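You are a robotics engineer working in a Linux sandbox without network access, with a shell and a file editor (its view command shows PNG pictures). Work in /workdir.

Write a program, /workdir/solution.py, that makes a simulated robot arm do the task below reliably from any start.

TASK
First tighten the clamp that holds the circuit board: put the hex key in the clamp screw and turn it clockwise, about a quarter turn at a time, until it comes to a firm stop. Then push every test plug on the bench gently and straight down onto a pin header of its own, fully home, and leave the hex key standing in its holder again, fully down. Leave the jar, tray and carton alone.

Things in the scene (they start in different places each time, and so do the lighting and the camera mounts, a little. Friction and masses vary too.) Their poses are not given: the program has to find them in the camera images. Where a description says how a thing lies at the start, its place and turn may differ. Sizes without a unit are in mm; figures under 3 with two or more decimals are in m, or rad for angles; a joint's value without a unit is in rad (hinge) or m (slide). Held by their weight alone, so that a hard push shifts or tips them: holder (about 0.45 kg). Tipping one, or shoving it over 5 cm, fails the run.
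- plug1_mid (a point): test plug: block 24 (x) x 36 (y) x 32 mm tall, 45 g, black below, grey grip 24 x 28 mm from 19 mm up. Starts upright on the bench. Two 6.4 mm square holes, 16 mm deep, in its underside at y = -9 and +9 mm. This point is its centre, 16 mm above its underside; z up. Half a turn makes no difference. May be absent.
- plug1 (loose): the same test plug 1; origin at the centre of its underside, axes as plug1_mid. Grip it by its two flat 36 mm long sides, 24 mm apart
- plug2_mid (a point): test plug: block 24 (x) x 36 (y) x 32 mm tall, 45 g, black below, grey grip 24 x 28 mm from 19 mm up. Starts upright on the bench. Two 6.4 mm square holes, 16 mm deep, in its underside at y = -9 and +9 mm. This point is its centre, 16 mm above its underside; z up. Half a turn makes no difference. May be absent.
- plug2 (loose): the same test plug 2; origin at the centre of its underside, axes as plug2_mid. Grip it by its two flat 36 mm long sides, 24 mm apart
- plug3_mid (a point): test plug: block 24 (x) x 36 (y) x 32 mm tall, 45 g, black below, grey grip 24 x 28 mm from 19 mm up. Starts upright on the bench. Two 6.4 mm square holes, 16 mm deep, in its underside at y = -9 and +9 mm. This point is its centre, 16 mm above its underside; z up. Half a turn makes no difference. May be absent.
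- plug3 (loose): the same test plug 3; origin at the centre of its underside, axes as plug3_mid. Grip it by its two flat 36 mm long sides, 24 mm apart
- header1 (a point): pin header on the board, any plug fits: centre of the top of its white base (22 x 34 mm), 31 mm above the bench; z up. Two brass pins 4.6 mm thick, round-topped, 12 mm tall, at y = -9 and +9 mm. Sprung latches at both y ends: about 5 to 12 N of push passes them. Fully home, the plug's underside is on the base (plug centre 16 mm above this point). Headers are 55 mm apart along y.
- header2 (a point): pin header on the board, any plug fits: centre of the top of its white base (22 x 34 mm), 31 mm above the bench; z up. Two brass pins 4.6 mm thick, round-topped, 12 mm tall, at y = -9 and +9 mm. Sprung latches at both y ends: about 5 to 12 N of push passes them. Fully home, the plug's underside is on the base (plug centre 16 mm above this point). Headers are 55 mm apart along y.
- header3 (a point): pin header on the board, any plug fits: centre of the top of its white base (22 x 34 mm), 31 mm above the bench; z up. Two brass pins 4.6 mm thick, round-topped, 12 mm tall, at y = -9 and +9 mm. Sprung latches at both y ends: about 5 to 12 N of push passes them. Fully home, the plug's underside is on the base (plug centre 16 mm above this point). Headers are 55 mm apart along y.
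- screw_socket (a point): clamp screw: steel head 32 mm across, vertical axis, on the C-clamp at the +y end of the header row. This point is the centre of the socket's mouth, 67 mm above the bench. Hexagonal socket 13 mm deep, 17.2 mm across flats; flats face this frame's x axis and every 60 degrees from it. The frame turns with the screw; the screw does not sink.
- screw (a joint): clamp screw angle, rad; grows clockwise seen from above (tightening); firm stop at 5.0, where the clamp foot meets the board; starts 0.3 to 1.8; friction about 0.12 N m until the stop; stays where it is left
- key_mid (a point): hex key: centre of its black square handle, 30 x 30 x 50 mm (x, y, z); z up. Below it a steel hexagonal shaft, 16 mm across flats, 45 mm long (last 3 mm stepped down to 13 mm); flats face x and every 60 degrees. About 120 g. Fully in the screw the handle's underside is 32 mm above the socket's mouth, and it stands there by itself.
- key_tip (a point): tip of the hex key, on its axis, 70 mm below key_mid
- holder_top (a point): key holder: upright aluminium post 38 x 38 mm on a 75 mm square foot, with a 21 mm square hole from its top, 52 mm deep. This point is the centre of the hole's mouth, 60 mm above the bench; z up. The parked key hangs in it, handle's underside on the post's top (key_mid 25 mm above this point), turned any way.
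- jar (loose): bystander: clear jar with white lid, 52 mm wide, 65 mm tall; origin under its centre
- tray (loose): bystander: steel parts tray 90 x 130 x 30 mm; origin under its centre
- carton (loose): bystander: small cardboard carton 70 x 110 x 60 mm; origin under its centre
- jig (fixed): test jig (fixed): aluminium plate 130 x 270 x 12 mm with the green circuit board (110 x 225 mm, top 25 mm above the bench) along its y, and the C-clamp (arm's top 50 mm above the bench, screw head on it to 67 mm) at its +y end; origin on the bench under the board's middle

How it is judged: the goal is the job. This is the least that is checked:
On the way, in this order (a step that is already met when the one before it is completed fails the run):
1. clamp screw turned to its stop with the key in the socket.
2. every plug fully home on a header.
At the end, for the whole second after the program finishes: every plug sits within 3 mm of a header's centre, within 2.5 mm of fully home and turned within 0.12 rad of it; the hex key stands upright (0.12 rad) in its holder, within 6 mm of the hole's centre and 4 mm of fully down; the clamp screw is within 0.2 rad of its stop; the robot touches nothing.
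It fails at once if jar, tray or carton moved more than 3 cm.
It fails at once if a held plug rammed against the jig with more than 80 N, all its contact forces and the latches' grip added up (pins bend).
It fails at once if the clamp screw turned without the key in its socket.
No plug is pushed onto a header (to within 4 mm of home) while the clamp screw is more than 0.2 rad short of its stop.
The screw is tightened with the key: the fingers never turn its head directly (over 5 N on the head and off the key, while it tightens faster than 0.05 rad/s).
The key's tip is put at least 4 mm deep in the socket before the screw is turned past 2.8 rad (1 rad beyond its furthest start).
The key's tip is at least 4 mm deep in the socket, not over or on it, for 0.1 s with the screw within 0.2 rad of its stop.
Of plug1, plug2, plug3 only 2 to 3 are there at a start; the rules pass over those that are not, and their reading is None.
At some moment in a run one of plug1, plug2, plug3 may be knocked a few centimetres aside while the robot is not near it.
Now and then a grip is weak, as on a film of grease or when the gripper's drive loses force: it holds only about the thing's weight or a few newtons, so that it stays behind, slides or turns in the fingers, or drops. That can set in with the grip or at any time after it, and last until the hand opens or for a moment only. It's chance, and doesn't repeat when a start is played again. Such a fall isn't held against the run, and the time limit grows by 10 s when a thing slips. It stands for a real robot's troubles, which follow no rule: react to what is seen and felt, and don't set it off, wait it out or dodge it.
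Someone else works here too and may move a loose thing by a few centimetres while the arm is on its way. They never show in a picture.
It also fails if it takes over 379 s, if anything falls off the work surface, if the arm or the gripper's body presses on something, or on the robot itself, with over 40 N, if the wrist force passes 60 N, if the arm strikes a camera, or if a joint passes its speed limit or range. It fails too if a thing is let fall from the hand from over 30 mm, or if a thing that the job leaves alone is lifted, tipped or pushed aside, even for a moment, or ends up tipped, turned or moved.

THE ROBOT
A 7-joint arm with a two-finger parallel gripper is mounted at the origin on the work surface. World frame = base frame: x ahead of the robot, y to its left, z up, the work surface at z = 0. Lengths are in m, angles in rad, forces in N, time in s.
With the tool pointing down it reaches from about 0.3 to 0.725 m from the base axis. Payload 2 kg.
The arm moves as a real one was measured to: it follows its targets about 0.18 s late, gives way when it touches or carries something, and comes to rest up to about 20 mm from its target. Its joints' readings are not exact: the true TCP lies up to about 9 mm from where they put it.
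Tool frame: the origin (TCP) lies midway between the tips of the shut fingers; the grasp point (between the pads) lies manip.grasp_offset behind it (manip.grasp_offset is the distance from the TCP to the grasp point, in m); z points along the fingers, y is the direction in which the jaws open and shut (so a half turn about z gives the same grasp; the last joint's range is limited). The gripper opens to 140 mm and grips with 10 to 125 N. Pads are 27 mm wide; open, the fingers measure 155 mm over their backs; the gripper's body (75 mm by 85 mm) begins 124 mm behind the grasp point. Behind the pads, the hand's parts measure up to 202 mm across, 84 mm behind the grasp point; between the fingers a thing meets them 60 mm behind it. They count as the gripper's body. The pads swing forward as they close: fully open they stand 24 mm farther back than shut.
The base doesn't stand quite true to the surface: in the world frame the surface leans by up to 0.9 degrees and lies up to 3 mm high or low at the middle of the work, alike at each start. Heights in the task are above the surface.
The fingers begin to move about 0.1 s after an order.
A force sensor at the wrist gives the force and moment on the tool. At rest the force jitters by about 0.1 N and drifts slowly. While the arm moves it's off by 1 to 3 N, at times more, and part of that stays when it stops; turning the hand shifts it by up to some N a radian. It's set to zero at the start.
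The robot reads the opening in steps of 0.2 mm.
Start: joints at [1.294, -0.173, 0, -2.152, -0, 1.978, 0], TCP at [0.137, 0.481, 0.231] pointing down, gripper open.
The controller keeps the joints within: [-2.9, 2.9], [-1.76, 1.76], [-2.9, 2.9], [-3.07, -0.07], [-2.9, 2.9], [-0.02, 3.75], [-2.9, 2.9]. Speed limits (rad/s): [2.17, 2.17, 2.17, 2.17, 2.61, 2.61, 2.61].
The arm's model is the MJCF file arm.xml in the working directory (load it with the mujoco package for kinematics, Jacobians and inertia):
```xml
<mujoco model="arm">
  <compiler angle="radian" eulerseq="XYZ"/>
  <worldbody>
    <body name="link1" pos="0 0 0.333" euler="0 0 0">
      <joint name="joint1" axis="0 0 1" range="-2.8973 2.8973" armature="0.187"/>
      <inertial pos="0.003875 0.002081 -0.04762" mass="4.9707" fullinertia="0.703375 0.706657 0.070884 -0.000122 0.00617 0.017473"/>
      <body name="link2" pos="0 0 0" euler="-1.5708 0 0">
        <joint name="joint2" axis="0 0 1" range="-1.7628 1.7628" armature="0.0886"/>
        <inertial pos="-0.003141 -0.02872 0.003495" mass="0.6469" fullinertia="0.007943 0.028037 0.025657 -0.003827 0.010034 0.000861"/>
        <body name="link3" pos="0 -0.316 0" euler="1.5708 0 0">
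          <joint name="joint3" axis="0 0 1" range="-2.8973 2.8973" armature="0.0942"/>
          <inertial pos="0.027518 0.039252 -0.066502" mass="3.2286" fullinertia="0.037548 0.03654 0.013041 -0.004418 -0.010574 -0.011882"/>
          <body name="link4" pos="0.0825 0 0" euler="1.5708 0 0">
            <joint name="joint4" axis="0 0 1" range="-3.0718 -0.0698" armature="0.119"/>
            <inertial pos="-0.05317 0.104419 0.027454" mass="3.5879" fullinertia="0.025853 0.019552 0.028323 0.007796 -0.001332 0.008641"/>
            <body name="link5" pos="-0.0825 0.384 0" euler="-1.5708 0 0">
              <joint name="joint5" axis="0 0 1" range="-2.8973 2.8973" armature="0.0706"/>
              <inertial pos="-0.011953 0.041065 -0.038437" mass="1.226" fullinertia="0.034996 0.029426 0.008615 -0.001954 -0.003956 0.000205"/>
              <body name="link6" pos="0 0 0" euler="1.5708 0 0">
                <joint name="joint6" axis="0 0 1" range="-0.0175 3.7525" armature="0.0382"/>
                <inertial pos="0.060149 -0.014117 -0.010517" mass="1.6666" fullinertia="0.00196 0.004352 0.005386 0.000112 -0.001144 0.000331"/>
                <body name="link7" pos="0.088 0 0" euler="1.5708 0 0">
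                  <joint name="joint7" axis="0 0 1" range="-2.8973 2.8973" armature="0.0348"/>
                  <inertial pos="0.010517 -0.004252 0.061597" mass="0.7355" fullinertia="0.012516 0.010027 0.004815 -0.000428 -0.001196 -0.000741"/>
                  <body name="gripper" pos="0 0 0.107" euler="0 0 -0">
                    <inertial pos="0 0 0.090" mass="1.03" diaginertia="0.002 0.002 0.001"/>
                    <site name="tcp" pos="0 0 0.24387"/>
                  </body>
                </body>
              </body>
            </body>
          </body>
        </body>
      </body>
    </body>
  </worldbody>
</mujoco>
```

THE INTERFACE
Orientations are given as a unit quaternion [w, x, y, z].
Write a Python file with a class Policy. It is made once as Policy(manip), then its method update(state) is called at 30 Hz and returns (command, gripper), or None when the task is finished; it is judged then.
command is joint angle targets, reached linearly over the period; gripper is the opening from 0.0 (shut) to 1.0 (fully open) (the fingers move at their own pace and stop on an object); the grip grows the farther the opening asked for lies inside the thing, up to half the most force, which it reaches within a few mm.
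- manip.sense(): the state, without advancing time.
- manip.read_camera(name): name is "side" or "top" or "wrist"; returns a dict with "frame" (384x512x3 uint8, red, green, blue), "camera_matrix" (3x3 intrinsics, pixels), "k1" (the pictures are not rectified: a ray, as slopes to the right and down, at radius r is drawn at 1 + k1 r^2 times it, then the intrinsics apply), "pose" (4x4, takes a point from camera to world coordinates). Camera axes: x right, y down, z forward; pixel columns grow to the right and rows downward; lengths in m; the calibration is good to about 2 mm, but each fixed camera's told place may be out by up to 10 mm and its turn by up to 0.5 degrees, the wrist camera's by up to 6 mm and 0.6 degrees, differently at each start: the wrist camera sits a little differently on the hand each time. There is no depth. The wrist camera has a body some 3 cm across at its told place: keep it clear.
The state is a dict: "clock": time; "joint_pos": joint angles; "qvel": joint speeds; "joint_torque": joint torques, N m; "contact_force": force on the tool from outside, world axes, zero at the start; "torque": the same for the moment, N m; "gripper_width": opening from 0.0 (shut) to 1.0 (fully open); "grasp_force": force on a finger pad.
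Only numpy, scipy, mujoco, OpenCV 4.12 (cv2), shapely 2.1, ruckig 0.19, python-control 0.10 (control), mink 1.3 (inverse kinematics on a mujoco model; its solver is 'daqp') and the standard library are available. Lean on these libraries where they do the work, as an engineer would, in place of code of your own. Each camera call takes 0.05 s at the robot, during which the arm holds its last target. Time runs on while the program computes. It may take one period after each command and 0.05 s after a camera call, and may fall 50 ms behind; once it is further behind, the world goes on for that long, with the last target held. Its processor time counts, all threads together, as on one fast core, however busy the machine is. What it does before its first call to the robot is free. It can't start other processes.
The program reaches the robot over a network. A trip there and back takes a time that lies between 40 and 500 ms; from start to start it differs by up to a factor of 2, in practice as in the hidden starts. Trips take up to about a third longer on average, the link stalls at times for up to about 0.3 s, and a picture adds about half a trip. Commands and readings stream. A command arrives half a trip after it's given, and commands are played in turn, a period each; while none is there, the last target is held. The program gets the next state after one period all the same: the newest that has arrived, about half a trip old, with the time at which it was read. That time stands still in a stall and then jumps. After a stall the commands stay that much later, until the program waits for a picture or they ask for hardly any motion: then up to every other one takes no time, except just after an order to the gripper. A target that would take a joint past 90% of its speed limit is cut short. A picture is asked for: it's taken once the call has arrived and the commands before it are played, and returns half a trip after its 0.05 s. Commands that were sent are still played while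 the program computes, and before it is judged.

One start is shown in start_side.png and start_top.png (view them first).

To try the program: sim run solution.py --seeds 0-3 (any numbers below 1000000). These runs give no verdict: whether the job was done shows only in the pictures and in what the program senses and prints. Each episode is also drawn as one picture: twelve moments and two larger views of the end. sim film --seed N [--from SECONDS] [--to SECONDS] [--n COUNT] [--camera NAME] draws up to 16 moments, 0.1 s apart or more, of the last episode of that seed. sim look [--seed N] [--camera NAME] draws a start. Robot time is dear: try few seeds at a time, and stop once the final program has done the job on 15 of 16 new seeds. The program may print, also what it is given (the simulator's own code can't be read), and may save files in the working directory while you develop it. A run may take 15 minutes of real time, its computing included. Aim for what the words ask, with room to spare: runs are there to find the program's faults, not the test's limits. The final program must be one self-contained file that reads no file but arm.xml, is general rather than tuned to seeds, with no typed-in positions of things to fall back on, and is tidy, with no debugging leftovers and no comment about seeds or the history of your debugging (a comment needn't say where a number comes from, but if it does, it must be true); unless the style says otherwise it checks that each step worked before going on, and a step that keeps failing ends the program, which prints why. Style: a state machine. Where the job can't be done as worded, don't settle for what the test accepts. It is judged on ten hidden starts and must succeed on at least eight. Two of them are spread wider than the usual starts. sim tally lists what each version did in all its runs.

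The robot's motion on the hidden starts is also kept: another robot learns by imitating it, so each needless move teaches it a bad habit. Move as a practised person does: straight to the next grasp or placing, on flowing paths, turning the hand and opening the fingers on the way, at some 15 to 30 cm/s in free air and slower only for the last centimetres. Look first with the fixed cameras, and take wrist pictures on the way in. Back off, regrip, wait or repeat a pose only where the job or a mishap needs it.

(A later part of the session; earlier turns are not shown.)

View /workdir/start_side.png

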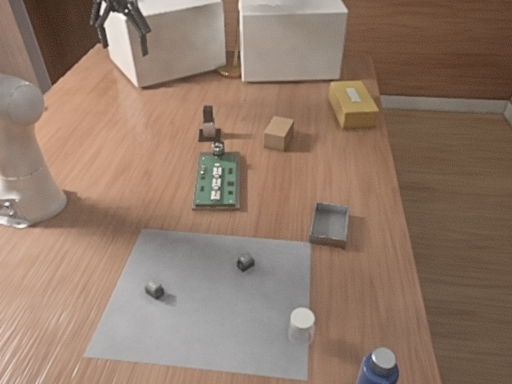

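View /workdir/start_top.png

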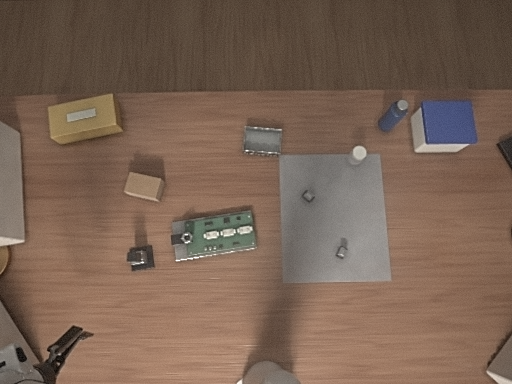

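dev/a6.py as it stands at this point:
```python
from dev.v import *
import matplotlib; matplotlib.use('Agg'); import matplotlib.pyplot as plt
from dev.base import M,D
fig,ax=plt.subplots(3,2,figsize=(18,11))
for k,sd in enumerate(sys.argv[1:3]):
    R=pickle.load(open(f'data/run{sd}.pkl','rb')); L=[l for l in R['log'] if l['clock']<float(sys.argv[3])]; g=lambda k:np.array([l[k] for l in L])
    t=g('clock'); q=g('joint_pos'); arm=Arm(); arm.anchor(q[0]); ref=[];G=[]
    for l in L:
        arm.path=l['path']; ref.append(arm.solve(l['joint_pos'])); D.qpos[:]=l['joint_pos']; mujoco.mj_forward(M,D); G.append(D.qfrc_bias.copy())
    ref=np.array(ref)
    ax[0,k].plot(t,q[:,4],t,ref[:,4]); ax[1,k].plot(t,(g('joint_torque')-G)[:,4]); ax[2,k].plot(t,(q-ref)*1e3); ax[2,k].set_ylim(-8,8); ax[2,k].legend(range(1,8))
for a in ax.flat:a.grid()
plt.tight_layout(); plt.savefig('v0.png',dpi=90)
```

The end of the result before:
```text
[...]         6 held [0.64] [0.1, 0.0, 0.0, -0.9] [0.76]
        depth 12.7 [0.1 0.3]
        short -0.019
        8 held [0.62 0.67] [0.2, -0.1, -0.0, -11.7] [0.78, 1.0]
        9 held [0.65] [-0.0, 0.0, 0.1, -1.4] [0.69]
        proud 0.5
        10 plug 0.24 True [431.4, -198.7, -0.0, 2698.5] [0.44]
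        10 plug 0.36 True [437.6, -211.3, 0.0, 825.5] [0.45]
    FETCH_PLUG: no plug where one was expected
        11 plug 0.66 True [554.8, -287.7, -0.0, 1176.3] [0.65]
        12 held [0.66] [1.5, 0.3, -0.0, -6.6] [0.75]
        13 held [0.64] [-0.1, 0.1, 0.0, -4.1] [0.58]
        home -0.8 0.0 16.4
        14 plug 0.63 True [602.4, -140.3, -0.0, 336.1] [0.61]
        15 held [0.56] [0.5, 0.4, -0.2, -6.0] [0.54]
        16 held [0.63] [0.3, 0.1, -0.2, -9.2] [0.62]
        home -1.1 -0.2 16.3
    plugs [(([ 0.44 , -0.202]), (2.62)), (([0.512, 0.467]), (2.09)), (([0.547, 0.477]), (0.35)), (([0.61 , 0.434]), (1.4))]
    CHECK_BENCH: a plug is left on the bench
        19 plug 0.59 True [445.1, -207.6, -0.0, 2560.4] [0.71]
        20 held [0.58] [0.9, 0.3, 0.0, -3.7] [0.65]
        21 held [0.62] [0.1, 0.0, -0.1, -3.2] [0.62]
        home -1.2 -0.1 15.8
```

```bash
cd /workdir; python - <<'E'
import pickle,cv2,numpy as np
ims=[]
for sd,i in ((6,10),(12,10),(11,16),(5,15),(10,10),(11,10),(11,13),(9,16),(6,14),(6,15),(12,17),(12,18)):
    R=pickle.load(open(f'data/run{sd}.pkl','rb')); im=R['pics'][i]['frame'].copy(); n=[n for n in R['notes'] if n[0]==i]
    if n:
        c=n[-1][2].mean(0).astype(int); cv2.circle(im,tuple(map(int,c)),38,(255,255,0),1)
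    cv2.putText(im,f'{sd}/{i}',(5,20),0,.7,(0,0,255),2); ims.append(im)
cv2.imwrite('v.png',np.vstack([np.hstack(ims[i:i+4]) for i in range(0,12,4)])[...,::-1])
E
```

View /workdir/v.png

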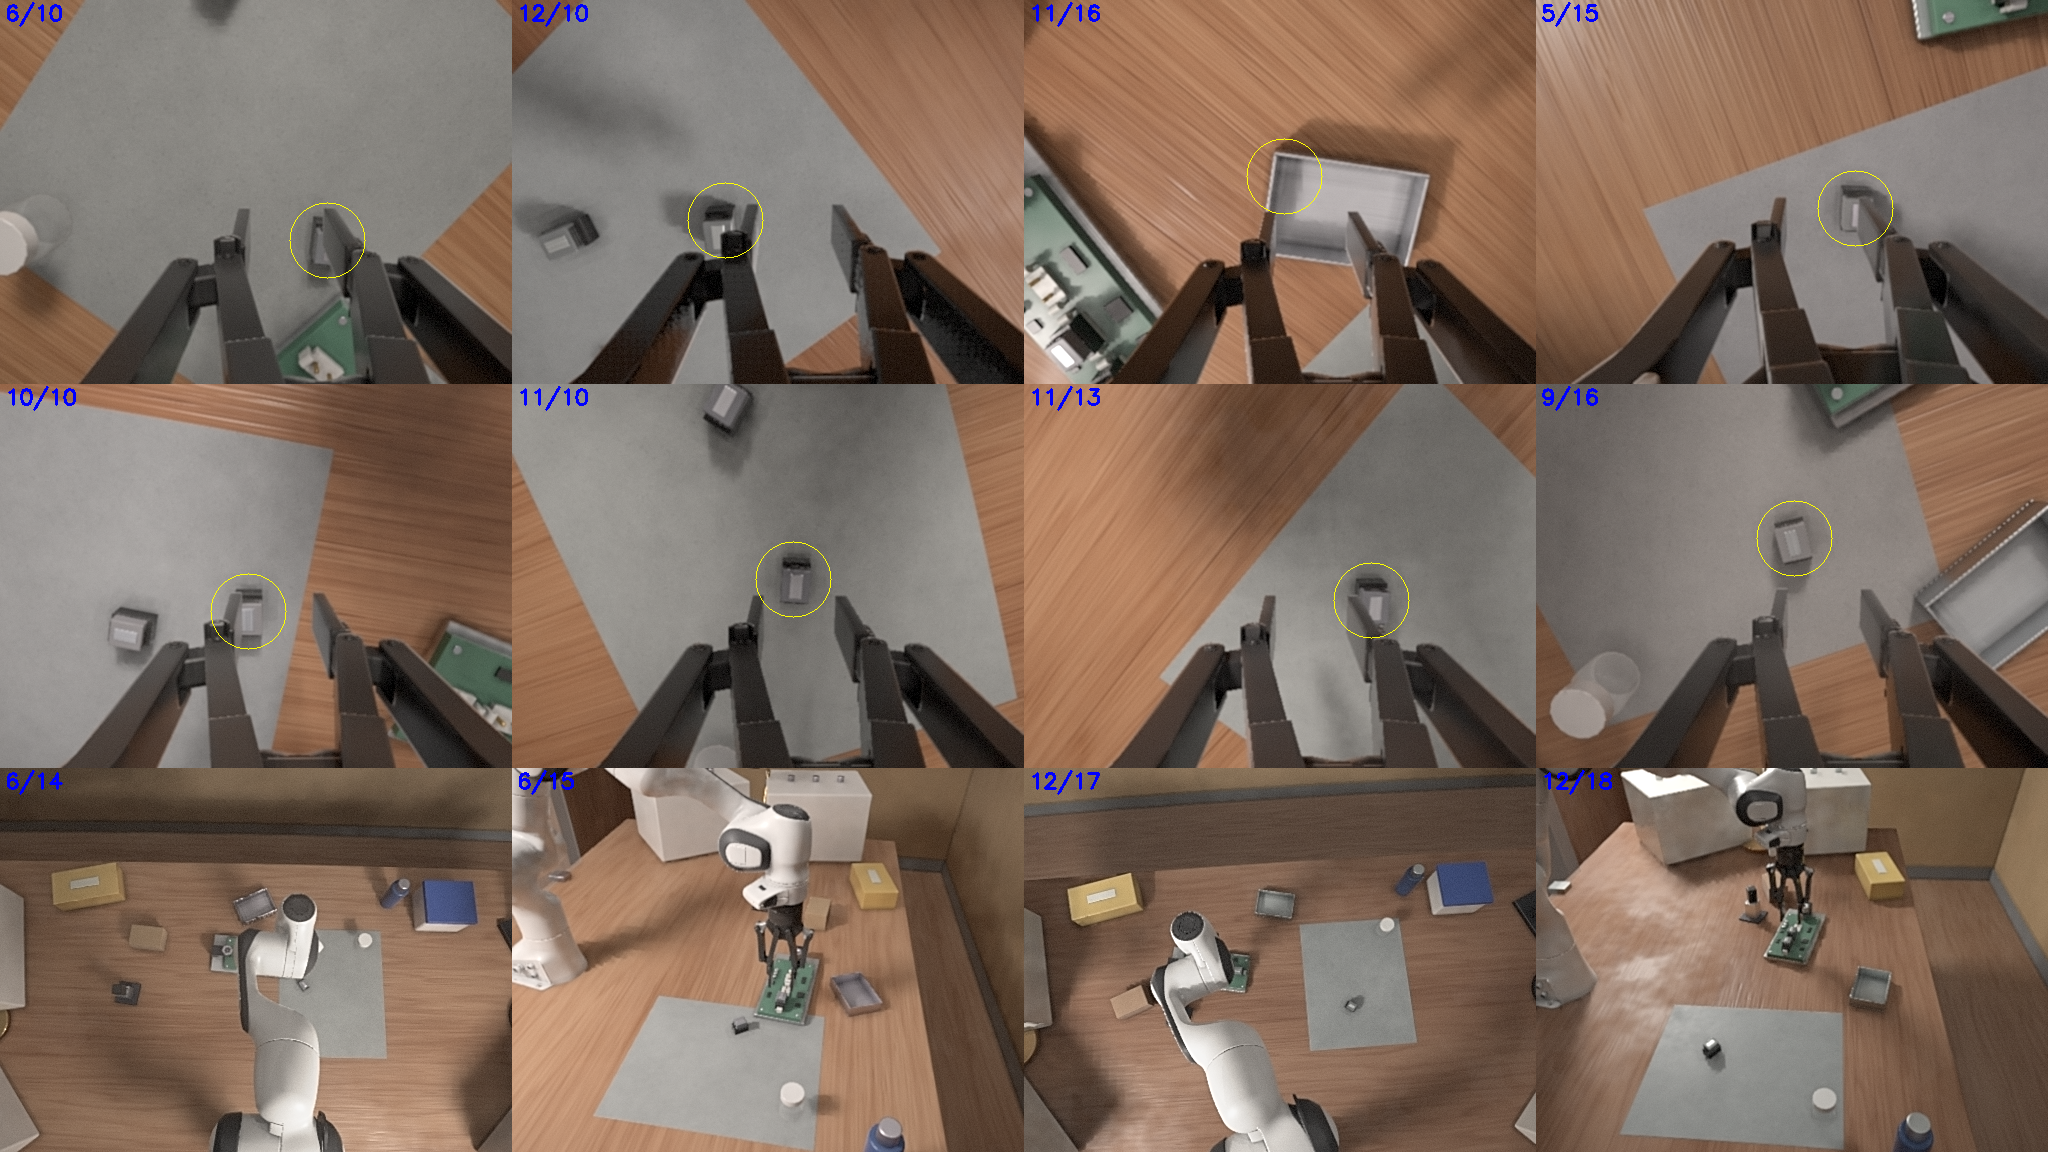

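```bash
cd /workdir; python - <<'E'
import pickle,numpy as np
for sd in range(2,13):
    L=pickle.load(open(f'data/run{sd}.pkl','rb'))['log']; ev=[]
    for a,b,c in zip(L,L[1:],L[6:]):
        if a['grasp_force']>45 and b['grasp_force']<45 and c['gripper_width']*140<33 and c['g']<.2 and a['g']<.2: ev.append((round(b['clock'],1),b['stage'][6:],round(min(b['grasp_force'],c['grasp_force']))))
    print(sd,ev)
E
cat > dev/c9.py <<'E'
from dev.v import *
ims=[]
for s in range(24):
    d=pickle.load(open(f'data/st{s:02d}.pkl','rb')); top=View(d['top'],BASE@d['top']['pose']); J=find_board(top); top.hide(apply(J,JIG_HULL)); out=[]
    for E in (Edges(outline(rectangle(94,134,25),GREY),step=10,inset=8),):
        t=time.time(); sc,p=match(top,lambda _:E,(.6,0,0),np.arange(30)*np.pi/30,90,.025); out.append((round(sc,2),p[:2,3].round(2),round(time.time()-t,3)))
        ims.append(show(top,[E],[p],3,(40,40))); top.hide(apply(p,block(120,160,0,30))); out.append(round(match(top,lambda _:E,(.6,0,0),np.arange(30)*np.pi/30,90,.025)[0],2))
    print(s,out)
sheet(ims,8)
E
python -m dev.c9
```

View /workdir/v.png

```text
2 []
3 [(42.4, 'FETCH_PLUG', 10)]
4 []
5 []
6 [(18.4, 'TURN_SCREW', 7)]
7 []
8 [(44.7, 'PUSH_PLUG', 19)]
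9 [(16.2, 'TURN_SCREW', 15), (59.5, 'FETCH_PLUG', 24)]
10 []
11 []
12 []
0 [(0.35, array([ 0.8 , -0.02]), 0.023), 0.28]
1 [(0.48, array([0.8 , 0.01]), 0.021), 0.33]
2 [(0.39, array([0.78, 0.01]), 0.024), 0.35]
3 [(0.29, array([0.63, 0.15]), 0.024), 0.26]
4 [(0.37, array([0.78, 0.03]), 0.025), 0.3]
5 [(0.36, array([0.82, 0.01]), 0.024), 0.28]
6 [(0.37, array([0.81, 0.03]), 0.024), 0.32]
7 [(0.28, array([0.48, 0.26]), 0.023), 0.26]
8 [(0.39, array([ 0.77, -0.02]), 0.028), 0.29]
9 [(0.36, array([0.48, 0.11]), 0.023), 0.32]
10 [(0.35, array([0.72, 0.02]), 0.024), 0.33]
11 [(0.35, array([0.75, 0.03]), 0.022), 0.35]
12 [(0.35, array([0.62, 0.19]), 0.021), 0.34]
13 [(0.28, array([ 0.82, -0.02]), 0.022), 0.28]
14 [(0.34, array([0.83, 0.07]), 0.025), 0.3]
15 [(0.32, array([0.58, 0.26]), 0.028), 0.3]
16 [(0.41, array([0.74, 0.03]), 0.022), 0.34]
17 [(0.34, array([0.75, 0.07]), 0.023), 0.3]
18 [(0.34, array([0.79, 0.06]), 0.023), 0.31]
19 [(0.31, array([0.57, 0.16]), 0.023), 0.29]
20 [(0.33, array([0.54, 0.19]), 0.025), 0.28]
21 [(0.35, array([ 0.8 , -0.02]), 0.023), 0.28]
22 [(0.41, array([0.76, 0.01]), 0.025), 0.39]
23 [(0.39, array([0.79, 0.  ]), 0.027), 0.32]
```

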